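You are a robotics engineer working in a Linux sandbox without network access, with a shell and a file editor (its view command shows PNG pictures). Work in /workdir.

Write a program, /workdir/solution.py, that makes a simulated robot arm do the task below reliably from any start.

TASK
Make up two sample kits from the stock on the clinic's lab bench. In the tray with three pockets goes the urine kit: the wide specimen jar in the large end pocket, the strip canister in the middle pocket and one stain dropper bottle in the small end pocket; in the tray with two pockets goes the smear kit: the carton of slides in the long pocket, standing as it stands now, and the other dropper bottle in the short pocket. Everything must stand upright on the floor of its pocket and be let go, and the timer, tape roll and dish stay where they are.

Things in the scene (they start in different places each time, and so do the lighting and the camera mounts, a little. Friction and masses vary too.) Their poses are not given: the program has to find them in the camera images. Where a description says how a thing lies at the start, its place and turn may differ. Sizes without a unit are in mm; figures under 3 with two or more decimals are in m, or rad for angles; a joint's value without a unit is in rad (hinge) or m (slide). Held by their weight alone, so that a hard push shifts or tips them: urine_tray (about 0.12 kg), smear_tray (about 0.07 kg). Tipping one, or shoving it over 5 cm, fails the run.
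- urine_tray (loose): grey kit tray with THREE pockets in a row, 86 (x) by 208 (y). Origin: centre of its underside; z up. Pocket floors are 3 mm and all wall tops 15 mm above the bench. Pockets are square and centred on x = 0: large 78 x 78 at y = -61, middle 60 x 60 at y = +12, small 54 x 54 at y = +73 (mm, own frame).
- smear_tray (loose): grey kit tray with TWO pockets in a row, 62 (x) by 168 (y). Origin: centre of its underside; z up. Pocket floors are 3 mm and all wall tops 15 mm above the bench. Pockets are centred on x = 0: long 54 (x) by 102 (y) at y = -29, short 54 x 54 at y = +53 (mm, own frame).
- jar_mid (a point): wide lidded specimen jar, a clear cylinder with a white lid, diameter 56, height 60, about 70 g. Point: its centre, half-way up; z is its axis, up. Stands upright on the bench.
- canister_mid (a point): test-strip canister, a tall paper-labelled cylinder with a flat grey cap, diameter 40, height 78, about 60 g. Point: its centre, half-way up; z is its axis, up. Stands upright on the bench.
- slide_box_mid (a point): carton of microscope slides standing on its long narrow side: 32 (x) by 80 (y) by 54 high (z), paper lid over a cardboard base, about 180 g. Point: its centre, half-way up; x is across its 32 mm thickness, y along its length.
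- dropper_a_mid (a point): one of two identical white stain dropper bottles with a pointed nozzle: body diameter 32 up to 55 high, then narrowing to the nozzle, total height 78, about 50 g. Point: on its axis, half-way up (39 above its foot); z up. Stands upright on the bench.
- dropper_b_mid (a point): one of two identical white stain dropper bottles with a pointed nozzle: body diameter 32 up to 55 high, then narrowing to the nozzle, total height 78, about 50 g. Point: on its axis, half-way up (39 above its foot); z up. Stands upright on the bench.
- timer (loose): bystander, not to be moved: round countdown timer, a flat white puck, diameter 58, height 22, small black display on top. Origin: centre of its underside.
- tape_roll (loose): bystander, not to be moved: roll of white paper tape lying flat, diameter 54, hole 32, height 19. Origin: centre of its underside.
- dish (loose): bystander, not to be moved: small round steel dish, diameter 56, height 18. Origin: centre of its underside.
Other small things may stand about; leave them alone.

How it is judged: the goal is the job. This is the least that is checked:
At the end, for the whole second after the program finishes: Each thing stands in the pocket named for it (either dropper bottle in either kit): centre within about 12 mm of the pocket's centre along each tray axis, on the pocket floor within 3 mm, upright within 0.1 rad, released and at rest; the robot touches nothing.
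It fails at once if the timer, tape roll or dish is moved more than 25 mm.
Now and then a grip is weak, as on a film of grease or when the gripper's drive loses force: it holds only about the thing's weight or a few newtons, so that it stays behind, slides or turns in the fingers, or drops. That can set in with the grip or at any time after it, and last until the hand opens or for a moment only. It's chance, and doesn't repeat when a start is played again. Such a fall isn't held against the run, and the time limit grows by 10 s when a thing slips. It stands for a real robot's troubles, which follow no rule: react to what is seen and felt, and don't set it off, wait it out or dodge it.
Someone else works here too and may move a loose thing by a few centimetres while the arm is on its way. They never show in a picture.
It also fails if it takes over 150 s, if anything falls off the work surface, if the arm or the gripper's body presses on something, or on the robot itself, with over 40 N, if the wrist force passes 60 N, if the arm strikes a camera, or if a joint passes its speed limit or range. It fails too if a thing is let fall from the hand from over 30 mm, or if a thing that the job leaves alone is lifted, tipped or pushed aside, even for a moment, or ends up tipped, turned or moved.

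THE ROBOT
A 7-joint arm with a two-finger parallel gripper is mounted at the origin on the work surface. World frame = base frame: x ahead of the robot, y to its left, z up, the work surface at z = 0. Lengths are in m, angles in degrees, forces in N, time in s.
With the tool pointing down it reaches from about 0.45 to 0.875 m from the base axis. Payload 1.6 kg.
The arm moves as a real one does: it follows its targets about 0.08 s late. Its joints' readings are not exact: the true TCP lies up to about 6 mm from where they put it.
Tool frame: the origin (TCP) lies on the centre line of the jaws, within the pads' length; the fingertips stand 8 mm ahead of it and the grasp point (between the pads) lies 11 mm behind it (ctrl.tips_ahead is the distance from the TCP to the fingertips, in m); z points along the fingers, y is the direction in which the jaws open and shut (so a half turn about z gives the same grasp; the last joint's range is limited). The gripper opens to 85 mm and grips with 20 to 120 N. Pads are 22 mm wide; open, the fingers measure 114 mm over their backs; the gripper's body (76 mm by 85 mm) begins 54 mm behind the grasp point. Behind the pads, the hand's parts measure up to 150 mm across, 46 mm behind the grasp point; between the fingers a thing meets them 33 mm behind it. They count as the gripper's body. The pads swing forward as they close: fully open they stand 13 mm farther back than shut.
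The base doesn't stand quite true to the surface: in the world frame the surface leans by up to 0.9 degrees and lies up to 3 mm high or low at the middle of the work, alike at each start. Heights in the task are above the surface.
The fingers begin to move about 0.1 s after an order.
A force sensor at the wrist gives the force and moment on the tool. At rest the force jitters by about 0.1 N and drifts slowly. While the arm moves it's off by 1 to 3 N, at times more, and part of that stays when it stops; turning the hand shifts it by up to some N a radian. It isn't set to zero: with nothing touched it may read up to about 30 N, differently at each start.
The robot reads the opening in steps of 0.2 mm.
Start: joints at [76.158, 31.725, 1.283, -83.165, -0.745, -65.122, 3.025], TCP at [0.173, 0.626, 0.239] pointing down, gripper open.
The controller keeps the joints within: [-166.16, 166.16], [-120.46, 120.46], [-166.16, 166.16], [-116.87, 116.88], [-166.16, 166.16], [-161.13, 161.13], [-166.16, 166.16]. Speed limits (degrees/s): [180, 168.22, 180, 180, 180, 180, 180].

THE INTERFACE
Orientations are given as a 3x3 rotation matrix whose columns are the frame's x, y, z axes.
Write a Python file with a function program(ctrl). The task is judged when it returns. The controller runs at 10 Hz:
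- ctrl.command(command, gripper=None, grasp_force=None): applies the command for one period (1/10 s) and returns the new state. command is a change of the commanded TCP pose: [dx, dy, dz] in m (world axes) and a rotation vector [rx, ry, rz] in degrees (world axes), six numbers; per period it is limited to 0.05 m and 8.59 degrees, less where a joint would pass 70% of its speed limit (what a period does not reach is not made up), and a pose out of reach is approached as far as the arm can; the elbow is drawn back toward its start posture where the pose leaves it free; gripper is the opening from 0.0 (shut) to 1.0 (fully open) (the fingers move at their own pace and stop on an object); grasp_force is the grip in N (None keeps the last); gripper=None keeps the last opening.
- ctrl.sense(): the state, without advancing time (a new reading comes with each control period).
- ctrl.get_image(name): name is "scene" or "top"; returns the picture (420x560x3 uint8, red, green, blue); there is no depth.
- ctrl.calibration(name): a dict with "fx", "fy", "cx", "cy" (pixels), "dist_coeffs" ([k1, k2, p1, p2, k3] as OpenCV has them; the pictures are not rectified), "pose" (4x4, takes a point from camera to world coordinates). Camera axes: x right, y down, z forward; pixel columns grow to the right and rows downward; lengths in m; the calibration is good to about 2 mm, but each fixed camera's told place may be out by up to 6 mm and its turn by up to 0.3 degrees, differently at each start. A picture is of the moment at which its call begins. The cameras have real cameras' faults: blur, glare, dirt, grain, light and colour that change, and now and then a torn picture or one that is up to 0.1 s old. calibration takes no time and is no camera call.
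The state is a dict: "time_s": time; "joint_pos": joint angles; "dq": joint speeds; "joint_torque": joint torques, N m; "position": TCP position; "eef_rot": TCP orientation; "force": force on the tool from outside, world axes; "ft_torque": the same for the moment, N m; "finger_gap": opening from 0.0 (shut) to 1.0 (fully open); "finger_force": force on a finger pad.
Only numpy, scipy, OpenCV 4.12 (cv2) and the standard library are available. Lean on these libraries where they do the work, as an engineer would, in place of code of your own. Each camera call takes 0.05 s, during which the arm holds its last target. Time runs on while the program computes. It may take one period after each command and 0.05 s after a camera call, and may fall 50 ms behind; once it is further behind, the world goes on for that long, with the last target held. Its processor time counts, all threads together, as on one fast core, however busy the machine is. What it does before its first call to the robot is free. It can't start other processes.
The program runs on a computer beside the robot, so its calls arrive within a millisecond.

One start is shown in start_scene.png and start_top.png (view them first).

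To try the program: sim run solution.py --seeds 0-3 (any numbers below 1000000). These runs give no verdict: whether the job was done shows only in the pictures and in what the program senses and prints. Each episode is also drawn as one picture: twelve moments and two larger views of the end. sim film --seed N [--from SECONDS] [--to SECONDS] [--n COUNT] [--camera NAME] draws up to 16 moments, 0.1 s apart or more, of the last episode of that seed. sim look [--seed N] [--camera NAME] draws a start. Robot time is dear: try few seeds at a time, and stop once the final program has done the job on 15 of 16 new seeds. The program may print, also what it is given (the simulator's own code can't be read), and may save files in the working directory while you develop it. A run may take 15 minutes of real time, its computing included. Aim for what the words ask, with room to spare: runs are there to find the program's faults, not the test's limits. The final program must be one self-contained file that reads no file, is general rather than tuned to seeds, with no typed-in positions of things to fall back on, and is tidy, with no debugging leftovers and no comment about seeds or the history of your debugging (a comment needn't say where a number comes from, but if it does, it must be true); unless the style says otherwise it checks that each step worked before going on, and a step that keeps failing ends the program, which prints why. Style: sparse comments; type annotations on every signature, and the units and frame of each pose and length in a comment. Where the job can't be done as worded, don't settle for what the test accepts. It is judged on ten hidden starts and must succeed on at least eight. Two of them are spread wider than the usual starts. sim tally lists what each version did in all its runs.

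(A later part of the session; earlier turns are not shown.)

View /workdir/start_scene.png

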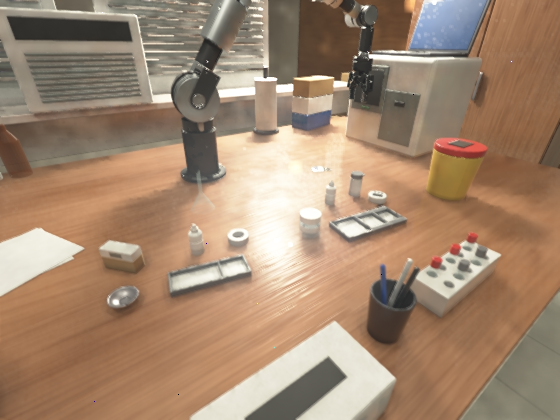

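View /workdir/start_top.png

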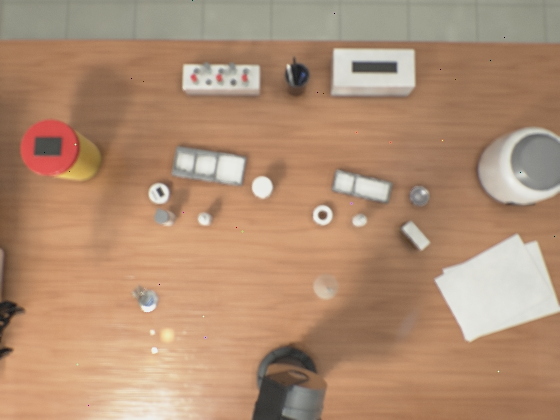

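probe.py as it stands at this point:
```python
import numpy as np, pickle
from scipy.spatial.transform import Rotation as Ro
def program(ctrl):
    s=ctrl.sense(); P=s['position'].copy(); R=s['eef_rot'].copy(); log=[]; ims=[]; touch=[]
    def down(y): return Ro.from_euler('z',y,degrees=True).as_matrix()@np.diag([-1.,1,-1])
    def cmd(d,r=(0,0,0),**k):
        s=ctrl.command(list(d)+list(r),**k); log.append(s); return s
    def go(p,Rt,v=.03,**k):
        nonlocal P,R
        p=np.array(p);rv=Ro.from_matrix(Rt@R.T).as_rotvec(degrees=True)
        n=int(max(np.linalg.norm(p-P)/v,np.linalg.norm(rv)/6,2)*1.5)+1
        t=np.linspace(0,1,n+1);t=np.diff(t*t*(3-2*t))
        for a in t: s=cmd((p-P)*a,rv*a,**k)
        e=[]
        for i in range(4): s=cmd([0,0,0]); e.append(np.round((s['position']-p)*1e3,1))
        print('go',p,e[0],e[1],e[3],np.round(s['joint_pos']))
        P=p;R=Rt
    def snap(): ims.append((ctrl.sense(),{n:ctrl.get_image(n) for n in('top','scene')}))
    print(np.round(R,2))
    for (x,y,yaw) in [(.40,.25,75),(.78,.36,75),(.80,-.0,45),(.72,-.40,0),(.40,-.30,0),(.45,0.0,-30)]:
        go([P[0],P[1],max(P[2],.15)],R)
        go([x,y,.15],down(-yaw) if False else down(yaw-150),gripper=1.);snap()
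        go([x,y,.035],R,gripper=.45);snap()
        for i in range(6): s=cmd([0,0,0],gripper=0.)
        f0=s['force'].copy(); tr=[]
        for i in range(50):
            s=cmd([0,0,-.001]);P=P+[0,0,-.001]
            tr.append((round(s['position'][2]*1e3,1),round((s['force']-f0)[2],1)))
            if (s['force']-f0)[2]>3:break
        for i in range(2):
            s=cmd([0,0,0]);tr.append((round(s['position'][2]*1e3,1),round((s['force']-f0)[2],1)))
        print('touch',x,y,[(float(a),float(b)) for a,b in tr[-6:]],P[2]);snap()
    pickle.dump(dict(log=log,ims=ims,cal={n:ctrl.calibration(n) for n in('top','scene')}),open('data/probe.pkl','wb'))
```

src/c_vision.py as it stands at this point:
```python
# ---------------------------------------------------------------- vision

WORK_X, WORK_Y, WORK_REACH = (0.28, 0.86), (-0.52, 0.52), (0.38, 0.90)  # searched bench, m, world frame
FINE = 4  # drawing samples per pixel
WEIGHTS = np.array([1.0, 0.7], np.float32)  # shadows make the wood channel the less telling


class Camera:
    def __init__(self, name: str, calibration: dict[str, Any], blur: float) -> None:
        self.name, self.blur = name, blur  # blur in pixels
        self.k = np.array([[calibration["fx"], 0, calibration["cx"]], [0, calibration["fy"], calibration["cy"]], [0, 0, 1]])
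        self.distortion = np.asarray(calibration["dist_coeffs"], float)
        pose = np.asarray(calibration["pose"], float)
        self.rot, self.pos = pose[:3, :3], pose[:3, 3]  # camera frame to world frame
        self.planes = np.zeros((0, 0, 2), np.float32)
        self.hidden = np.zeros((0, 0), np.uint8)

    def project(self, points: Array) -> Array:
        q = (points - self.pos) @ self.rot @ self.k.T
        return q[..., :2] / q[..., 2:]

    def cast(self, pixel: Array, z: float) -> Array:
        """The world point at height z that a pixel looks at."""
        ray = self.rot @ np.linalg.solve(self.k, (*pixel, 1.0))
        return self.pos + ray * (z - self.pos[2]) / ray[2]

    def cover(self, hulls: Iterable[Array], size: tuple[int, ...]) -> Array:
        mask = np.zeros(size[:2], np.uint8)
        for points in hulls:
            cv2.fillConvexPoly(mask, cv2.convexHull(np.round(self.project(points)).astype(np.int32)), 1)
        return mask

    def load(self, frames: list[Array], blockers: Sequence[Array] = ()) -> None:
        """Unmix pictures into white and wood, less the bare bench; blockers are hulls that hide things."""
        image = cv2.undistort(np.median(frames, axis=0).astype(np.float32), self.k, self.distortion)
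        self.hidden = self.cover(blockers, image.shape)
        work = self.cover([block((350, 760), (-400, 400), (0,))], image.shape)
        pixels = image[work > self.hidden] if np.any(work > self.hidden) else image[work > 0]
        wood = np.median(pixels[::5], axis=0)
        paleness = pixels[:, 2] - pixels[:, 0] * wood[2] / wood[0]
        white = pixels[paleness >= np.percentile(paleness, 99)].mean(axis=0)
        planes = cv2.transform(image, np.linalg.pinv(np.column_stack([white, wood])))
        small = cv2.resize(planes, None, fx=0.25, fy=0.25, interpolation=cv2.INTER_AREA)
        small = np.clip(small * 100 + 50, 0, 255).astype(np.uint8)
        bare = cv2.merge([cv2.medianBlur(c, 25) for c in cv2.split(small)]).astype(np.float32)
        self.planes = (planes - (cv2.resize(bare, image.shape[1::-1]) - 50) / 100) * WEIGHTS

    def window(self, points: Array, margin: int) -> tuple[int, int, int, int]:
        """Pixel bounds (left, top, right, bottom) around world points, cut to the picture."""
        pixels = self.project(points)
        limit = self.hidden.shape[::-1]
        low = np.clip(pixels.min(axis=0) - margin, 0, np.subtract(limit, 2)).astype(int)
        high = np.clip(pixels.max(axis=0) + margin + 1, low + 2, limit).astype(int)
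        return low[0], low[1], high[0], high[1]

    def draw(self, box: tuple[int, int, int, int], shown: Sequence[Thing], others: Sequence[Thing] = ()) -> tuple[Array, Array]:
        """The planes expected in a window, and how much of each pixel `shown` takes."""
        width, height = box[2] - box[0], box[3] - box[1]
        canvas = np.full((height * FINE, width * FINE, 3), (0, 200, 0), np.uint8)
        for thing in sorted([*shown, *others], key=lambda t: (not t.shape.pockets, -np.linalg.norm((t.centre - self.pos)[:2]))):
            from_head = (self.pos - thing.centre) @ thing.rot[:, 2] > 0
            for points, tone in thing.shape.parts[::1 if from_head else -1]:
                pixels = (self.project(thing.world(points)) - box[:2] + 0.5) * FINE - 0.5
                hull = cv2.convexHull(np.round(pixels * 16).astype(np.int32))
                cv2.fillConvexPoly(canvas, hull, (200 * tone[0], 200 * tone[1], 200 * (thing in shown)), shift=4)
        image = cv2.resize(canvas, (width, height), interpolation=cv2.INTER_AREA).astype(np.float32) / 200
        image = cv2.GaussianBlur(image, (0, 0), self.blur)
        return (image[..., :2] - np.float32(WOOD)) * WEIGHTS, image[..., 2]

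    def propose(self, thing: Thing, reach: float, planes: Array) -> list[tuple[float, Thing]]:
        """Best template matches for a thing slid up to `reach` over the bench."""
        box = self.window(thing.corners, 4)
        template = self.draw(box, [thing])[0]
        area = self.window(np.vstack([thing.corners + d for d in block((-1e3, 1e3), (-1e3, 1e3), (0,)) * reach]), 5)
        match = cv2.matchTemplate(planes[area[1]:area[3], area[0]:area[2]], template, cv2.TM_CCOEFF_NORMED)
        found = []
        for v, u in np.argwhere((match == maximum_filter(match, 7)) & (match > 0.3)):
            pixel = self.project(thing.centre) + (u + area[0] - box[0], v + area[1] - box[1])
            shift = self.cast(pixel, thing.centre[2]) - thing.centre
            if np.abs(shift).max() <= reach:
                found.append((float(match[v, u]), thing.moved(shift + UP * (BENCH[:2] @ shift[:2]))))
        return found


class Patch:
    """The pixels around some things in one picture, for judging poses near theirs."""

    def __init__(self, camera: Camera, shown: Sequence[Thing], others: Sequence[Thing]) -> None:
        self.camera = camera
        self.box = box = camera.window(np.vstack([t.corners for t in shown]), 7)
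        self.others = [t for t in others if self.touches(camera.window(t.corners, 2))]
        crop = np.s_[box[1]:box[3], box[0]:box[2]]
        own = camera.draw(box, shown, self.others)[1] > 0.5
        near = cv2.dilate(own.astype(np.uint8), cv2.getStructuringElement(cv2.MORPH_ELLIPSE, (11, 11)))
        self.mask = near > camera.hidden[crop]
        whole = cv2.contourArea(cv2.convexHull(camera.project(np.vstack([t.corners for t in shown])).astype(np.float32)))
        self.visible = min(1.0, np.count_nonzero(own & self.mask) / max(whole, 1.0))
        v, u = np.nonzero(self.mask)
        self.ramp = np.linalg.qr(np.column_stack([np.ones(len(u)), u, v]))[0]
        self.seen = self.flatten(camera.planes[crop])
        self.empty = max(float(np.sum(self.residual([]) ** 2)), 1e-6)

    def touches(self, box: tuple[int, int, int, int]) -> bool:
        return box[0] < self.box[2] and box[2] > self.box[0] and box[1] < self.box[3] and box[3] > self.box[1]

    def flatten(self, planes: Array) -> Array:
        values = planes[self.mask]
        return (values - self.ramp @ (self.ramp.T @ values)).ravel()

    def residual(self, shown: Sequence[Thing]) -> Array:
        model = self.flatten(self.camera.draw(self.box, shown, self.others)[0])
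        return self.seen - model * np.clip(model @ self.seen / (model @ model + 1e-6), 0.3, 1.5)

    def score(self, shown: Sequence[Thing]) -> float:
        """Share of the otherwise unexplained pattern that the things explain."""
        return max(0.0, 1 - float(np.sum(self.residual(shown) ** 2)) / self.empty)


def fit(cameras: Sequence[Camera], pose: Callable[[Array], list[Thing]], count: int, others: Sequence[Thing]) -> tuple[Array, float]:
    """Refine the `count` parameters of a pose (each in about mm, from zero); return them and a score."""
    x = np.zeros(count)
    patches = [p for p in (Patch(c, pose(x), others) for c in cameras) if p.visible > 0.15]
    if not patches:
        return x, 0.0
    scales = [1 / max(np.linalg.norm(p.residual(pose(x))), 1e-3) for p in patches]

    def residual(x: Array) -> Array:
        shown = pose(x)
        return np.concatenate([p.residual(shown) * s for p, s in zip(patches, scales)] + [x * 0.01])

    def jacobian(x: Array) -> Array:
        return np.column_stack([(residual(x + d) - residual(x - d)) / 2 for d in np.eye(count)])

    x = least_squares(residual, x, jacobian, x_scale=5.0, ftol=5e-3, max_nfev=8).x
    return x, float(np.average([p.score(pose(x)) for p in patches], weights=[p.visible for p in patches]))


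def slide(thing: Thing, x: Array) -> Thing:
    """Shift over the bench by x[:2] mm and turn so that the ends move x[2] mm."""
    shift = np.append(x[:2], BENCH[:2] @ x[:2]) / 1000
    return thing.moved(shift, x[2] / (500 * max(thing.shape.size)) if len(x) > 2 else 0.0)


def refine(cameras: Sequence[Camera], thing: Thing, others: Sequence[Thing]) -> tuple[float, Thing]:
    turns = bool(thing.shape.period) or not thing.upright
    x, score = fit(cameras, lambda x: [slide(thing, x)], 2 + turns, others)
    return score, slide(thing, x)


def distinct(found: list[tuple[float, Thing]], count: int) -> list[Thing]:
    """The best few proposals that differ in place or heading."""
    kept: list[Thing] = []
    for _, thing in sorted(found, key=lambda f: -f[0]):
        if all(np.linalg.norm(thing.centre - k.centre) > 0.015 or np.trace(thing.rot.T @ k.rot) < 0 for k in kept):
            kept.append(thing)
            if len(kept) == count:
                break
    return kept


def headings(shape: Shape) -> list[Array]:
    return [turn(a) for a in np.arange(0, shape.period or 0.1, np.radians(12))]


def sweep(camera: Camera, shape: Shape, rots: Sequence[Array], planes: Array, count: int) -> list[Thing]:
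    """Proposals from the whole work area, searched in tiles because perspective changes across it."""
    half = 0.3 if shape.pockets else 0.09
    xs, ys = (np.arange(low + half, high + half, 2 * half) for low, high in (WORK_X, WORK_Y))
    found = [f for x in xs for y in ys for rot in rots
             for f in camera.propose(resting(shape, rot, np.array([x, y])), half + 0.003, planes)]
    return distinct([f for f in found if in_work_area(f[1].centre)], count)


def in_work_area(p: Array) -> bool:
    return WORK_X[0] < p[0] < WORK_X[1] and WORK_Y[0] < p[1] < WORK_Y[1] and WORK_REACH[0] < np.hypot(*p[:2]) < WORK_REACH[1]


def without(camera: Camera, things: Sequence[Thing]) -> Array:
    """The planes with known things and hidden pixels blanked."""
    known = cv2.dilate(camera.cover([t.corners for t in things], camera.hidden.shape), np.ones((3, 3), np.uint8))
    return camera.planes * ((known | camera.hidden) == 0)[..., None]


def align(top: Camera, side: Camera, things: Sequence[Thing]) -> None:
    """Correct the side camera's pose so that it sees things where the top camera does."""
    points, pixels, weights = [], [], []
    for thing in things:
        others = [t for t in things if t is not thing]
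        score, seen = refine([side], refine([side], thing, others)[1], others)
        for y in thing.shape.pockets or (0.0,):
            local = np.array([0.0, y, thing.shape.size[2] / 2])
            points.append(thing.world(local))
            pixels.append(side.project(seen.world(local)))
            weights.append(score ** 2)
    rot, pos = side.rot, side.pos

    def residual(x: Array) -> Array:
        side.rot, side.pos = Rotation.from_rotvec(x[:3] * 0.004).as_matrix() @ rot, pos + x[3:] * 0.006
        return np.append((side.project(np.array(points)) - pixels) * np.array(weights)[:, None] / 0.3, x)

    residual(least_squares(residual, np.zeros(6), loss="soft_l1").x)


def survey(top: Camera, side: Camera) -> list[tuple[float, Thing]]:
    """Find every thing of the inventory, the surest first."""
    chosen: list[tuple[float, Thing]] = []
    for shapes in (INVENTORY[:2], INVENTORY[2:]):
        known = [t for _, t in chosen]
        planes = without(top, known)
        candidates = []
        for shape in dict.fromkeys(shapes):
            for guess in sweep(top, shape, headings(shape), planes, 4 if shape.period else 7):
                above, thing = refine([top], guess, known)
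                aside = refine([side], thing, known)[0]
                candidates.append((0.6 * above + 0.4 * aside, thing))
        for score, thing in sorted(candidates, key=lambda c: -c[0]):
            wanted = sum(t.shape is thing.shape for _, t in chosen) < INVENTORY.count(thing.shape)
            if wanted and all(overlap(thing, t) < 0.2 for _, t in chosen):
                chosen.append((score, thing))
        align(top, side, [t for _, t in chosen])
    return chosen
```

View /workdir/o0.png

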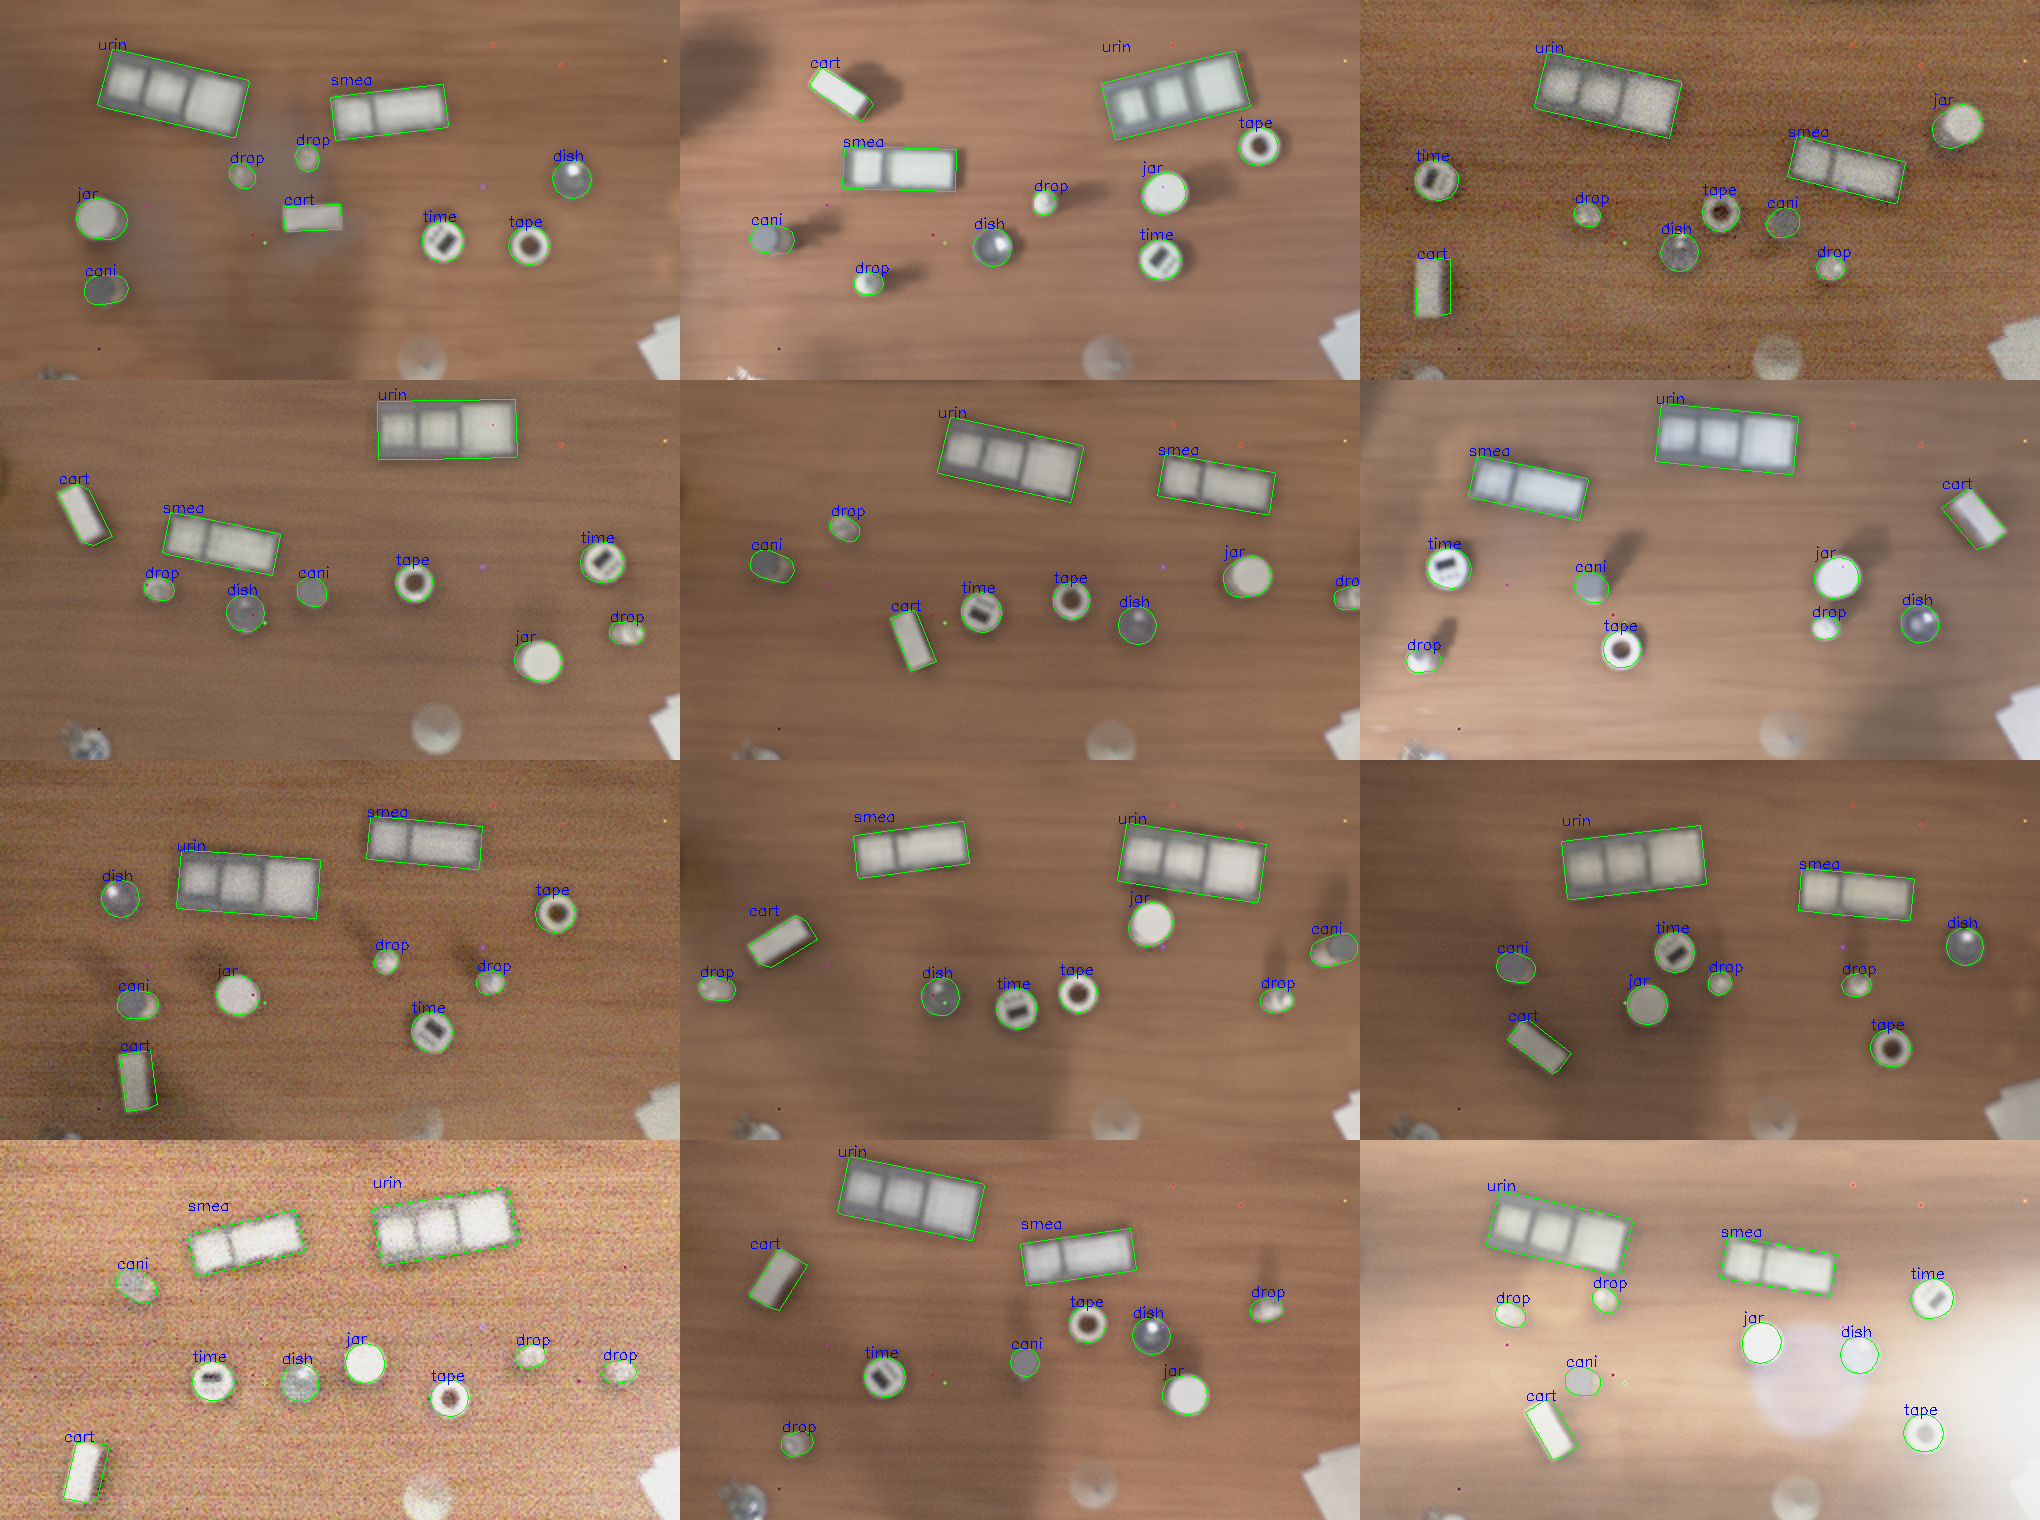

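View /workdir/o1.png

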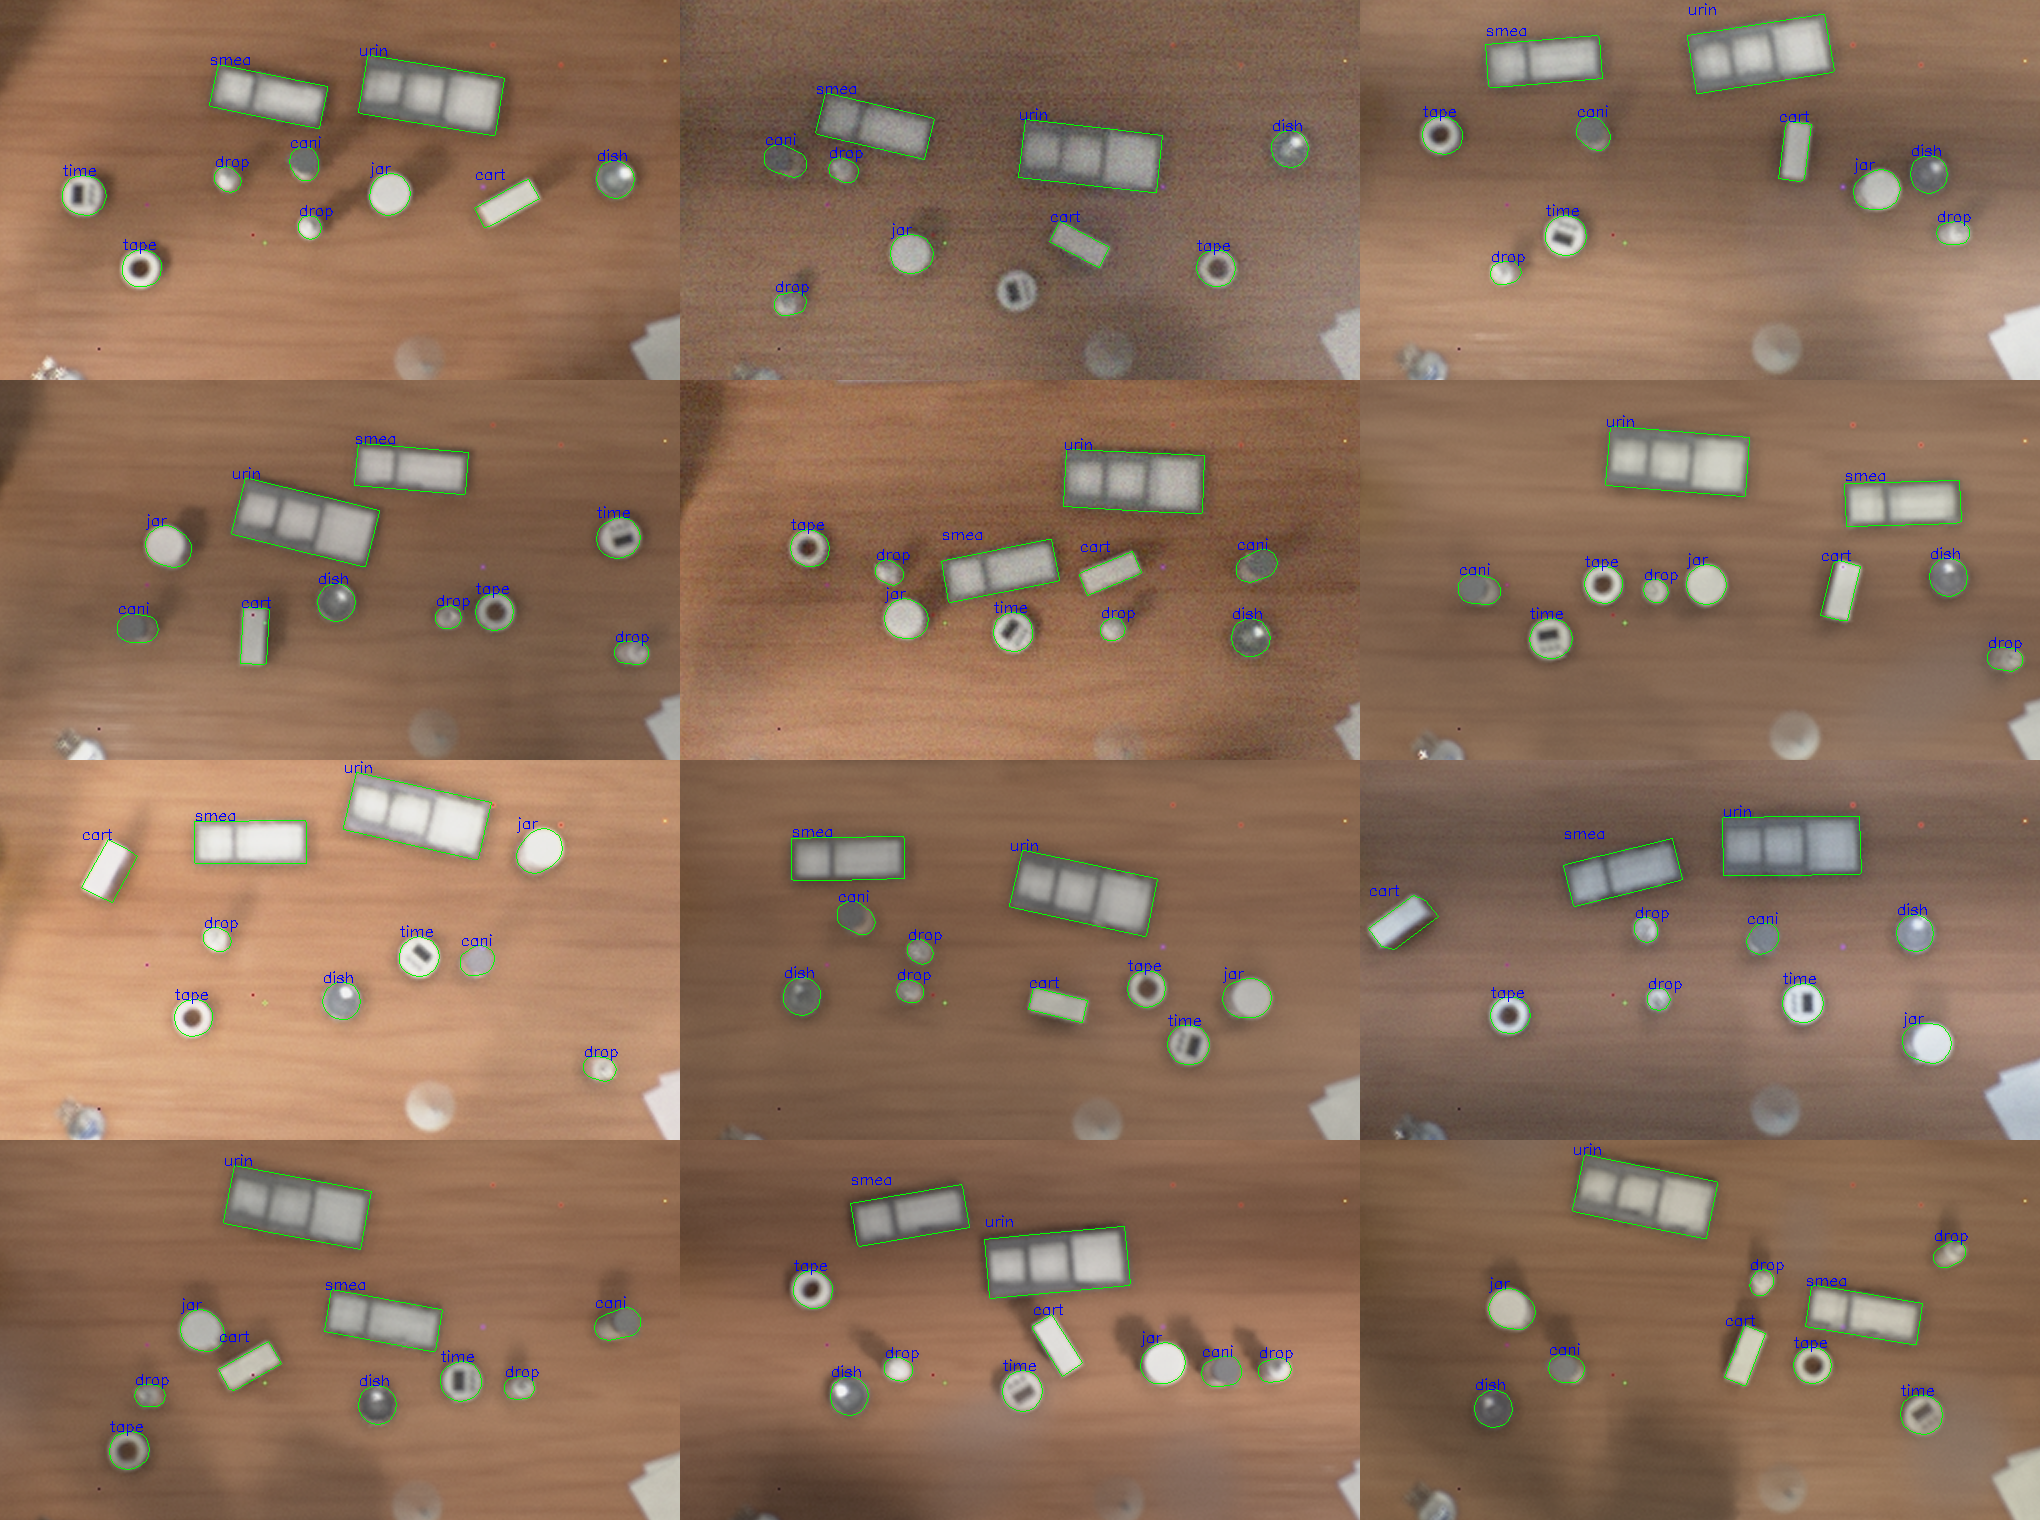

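```bash
cd /workdir; sed -i 's/half + 0.003, planes/half + 0.012, planes/' src/c_vision.py
cat > probe_t.py <<'E'
import pickle
def program(ctrl):
    cs=[Camera('top',ctrl.calibration('top'),1.1),Camera('scene',ctrl.calibration('scene'),0.8)]
    for c in cs:c.load([ctrl.get_image(c.name) for _ in range(3)])
    th=[t for _,t in survey(*cs)]
    s=ctrl.sense(); print('t',s['time_s']); P=s['position'].copy(); R=s['eef_rot'].copy(); log=[]; ims=[]; touch=[]
    def down(y): return turn(np.radians(y))@np.diag([1.,-1,-1])
    def cmd(d,r=(0,0,0),**k):
        s=ctrl.command(list(d)+list(r),**k); log.append(s); return s
    def go(p,Rt,v=.035,**k):
        nonlocal P,R
        p=np.array(p);rv=Rotation.from_matrix(Rt@R.T).as_rotvec(degrees=True)
        n=int(max(np.linalg.norm(p-P)/v,np.linalg.norm(rv)/7,2)*1.5)+1
        t=np.linspace(0,1,n+1);t=np.diff(t*t*(3-2*t))
        for a in t: s=cmd((p-P)*a,rv*a,**k)
        for i in range(2): s=cmd([0,0,0])
        P=p;R=Rt
    def snap():
        for i in range(3):cmd([0,0,0])
        ims.append((ctrl.sense(),{n:[ctrl.get_image(n) for _ in range(2)] for n in('top','scene')}))
    g=np.array([(x,y,0) for x in np.arange(.42,.76,.02) for y in np.arange(-.4,.41,.02) if .48<np.hypot(x,y)<.83])
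    cl=np.min([t.clearance(g) for t in th],0);g=g[cl>.07]
    for i,(x,y,yaw) in enumerate([(.42,.32,90),(.72,.36,130),(.55,0,90),(.74,-.32,60),(.42,-.32,0)]):
        x,y,_=g[np.argmin(np.linalg.norm(g-(x,y,0),axis=1))]
        go([P[0],P[1],max(P[2],.13)],R)
        go([x,y,.13],down(yaw),gripper=1.)
        go([x,y,.06],R);snap()
        go([x,y,.03],R,gripper=.4);snap()
        for i in range(5): s=cmd([0,0,0],gripper=0.)
        f0=s['force'].copy()
        for i in range(50):
            s=cmd([0,0,-.001]);P=P+[0,0,-.001]
            if (s['force']-f0)[2]>3:break
        print('touch',np.round(s['position'],4),round((s['force']-f0)[2],1));touch.append(s['position']);snap()
    pickle.dump(dict(log=log,ims=ims,touch=touch,th=[(t.shape.name,t.pos,t.rot) for t in th],side=(cs[1].rot,cs[1].pos),cal={n:ctrl.calibration(n) for n in('top','scene')}),open('data/probe.pkl','wb'))
E
cat src/a_head.py src/b_shapes.py src/c_vision.py probe_t.py > probe.py
for s in 2 4 10; do sim run probe.py --seeds $s; mv data/probe.pkl data/p$s.pkl; done
```

```text
seed 2: ran (43.32 s, 3.52 s of it while the program computed)
  peaks (forces smoothed over 0.04 s; joint_speed as a share of its limit): {'wrist_N': 26.04, 'joint_speed': 0.29}; upsets: ['jar was moved 19 mm at 28.6 s']
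  printed:
    t 3.7583
    touch [0.4202 0.3005 0.015 ] 21.7
    touch [0.7203 0.3605 0.0139] 8.2
    touch [ 0.5802 -0.0196  0.0122] 10.6
    touch [ 0.7402 -0.3196  0.0104] 10.6
    touch [ 0.4201 -0.3196  0.0122] 8.9
seed 2 drawn, picture: /workdir/pics/film_28_2.png
1 run
seed 4: ran (43.09 s, 3.59 s of it while the program computed)
  peaks (forces smoothed over 0.04 s; joint_speed as a share of its limit): {'wrist_N': 23.89, 'joint_speed': 0.31}
  printed:
    t 3.7417
    touch [0.4202 0.3205 0.0152] 12.2
    touch [0.7202 0.3604 0.0139] 8.8
    touch [0.5402 0.0204 0.0125] 20.4
    touch [ 0.7402 -0.3195  0.0104] 10.1
    touch [ 0.4202 -0.3595  0.0122] 4.7
seed 4 drawn, picture: /workdir/pics/film_29_4.png
1 run
seed 10: ran (43.44 s, 3.74 s of it while the program computed)
  peaks (forces smoothed over 0.04 s; joint_speed as a share of its limit): {'wrist_N': 25.49, 'joint_speed': 0.31}
  printed:
    t 3.8917
    touch [0.4202 0.3204 0.0152] 13.2
    touch [0.7202 0.3604 0.0139] 8.8
    touch [0.5002 0.0604 0.0129] 22.7
    touch [ 0.7402 -0.3196  0.0104] 10.2
    touch [ 0.4202 -0.3396  0.0122] 7.5
seed 10 drawn, picture: /workdir/pics/film_30_10.png
1 run
```

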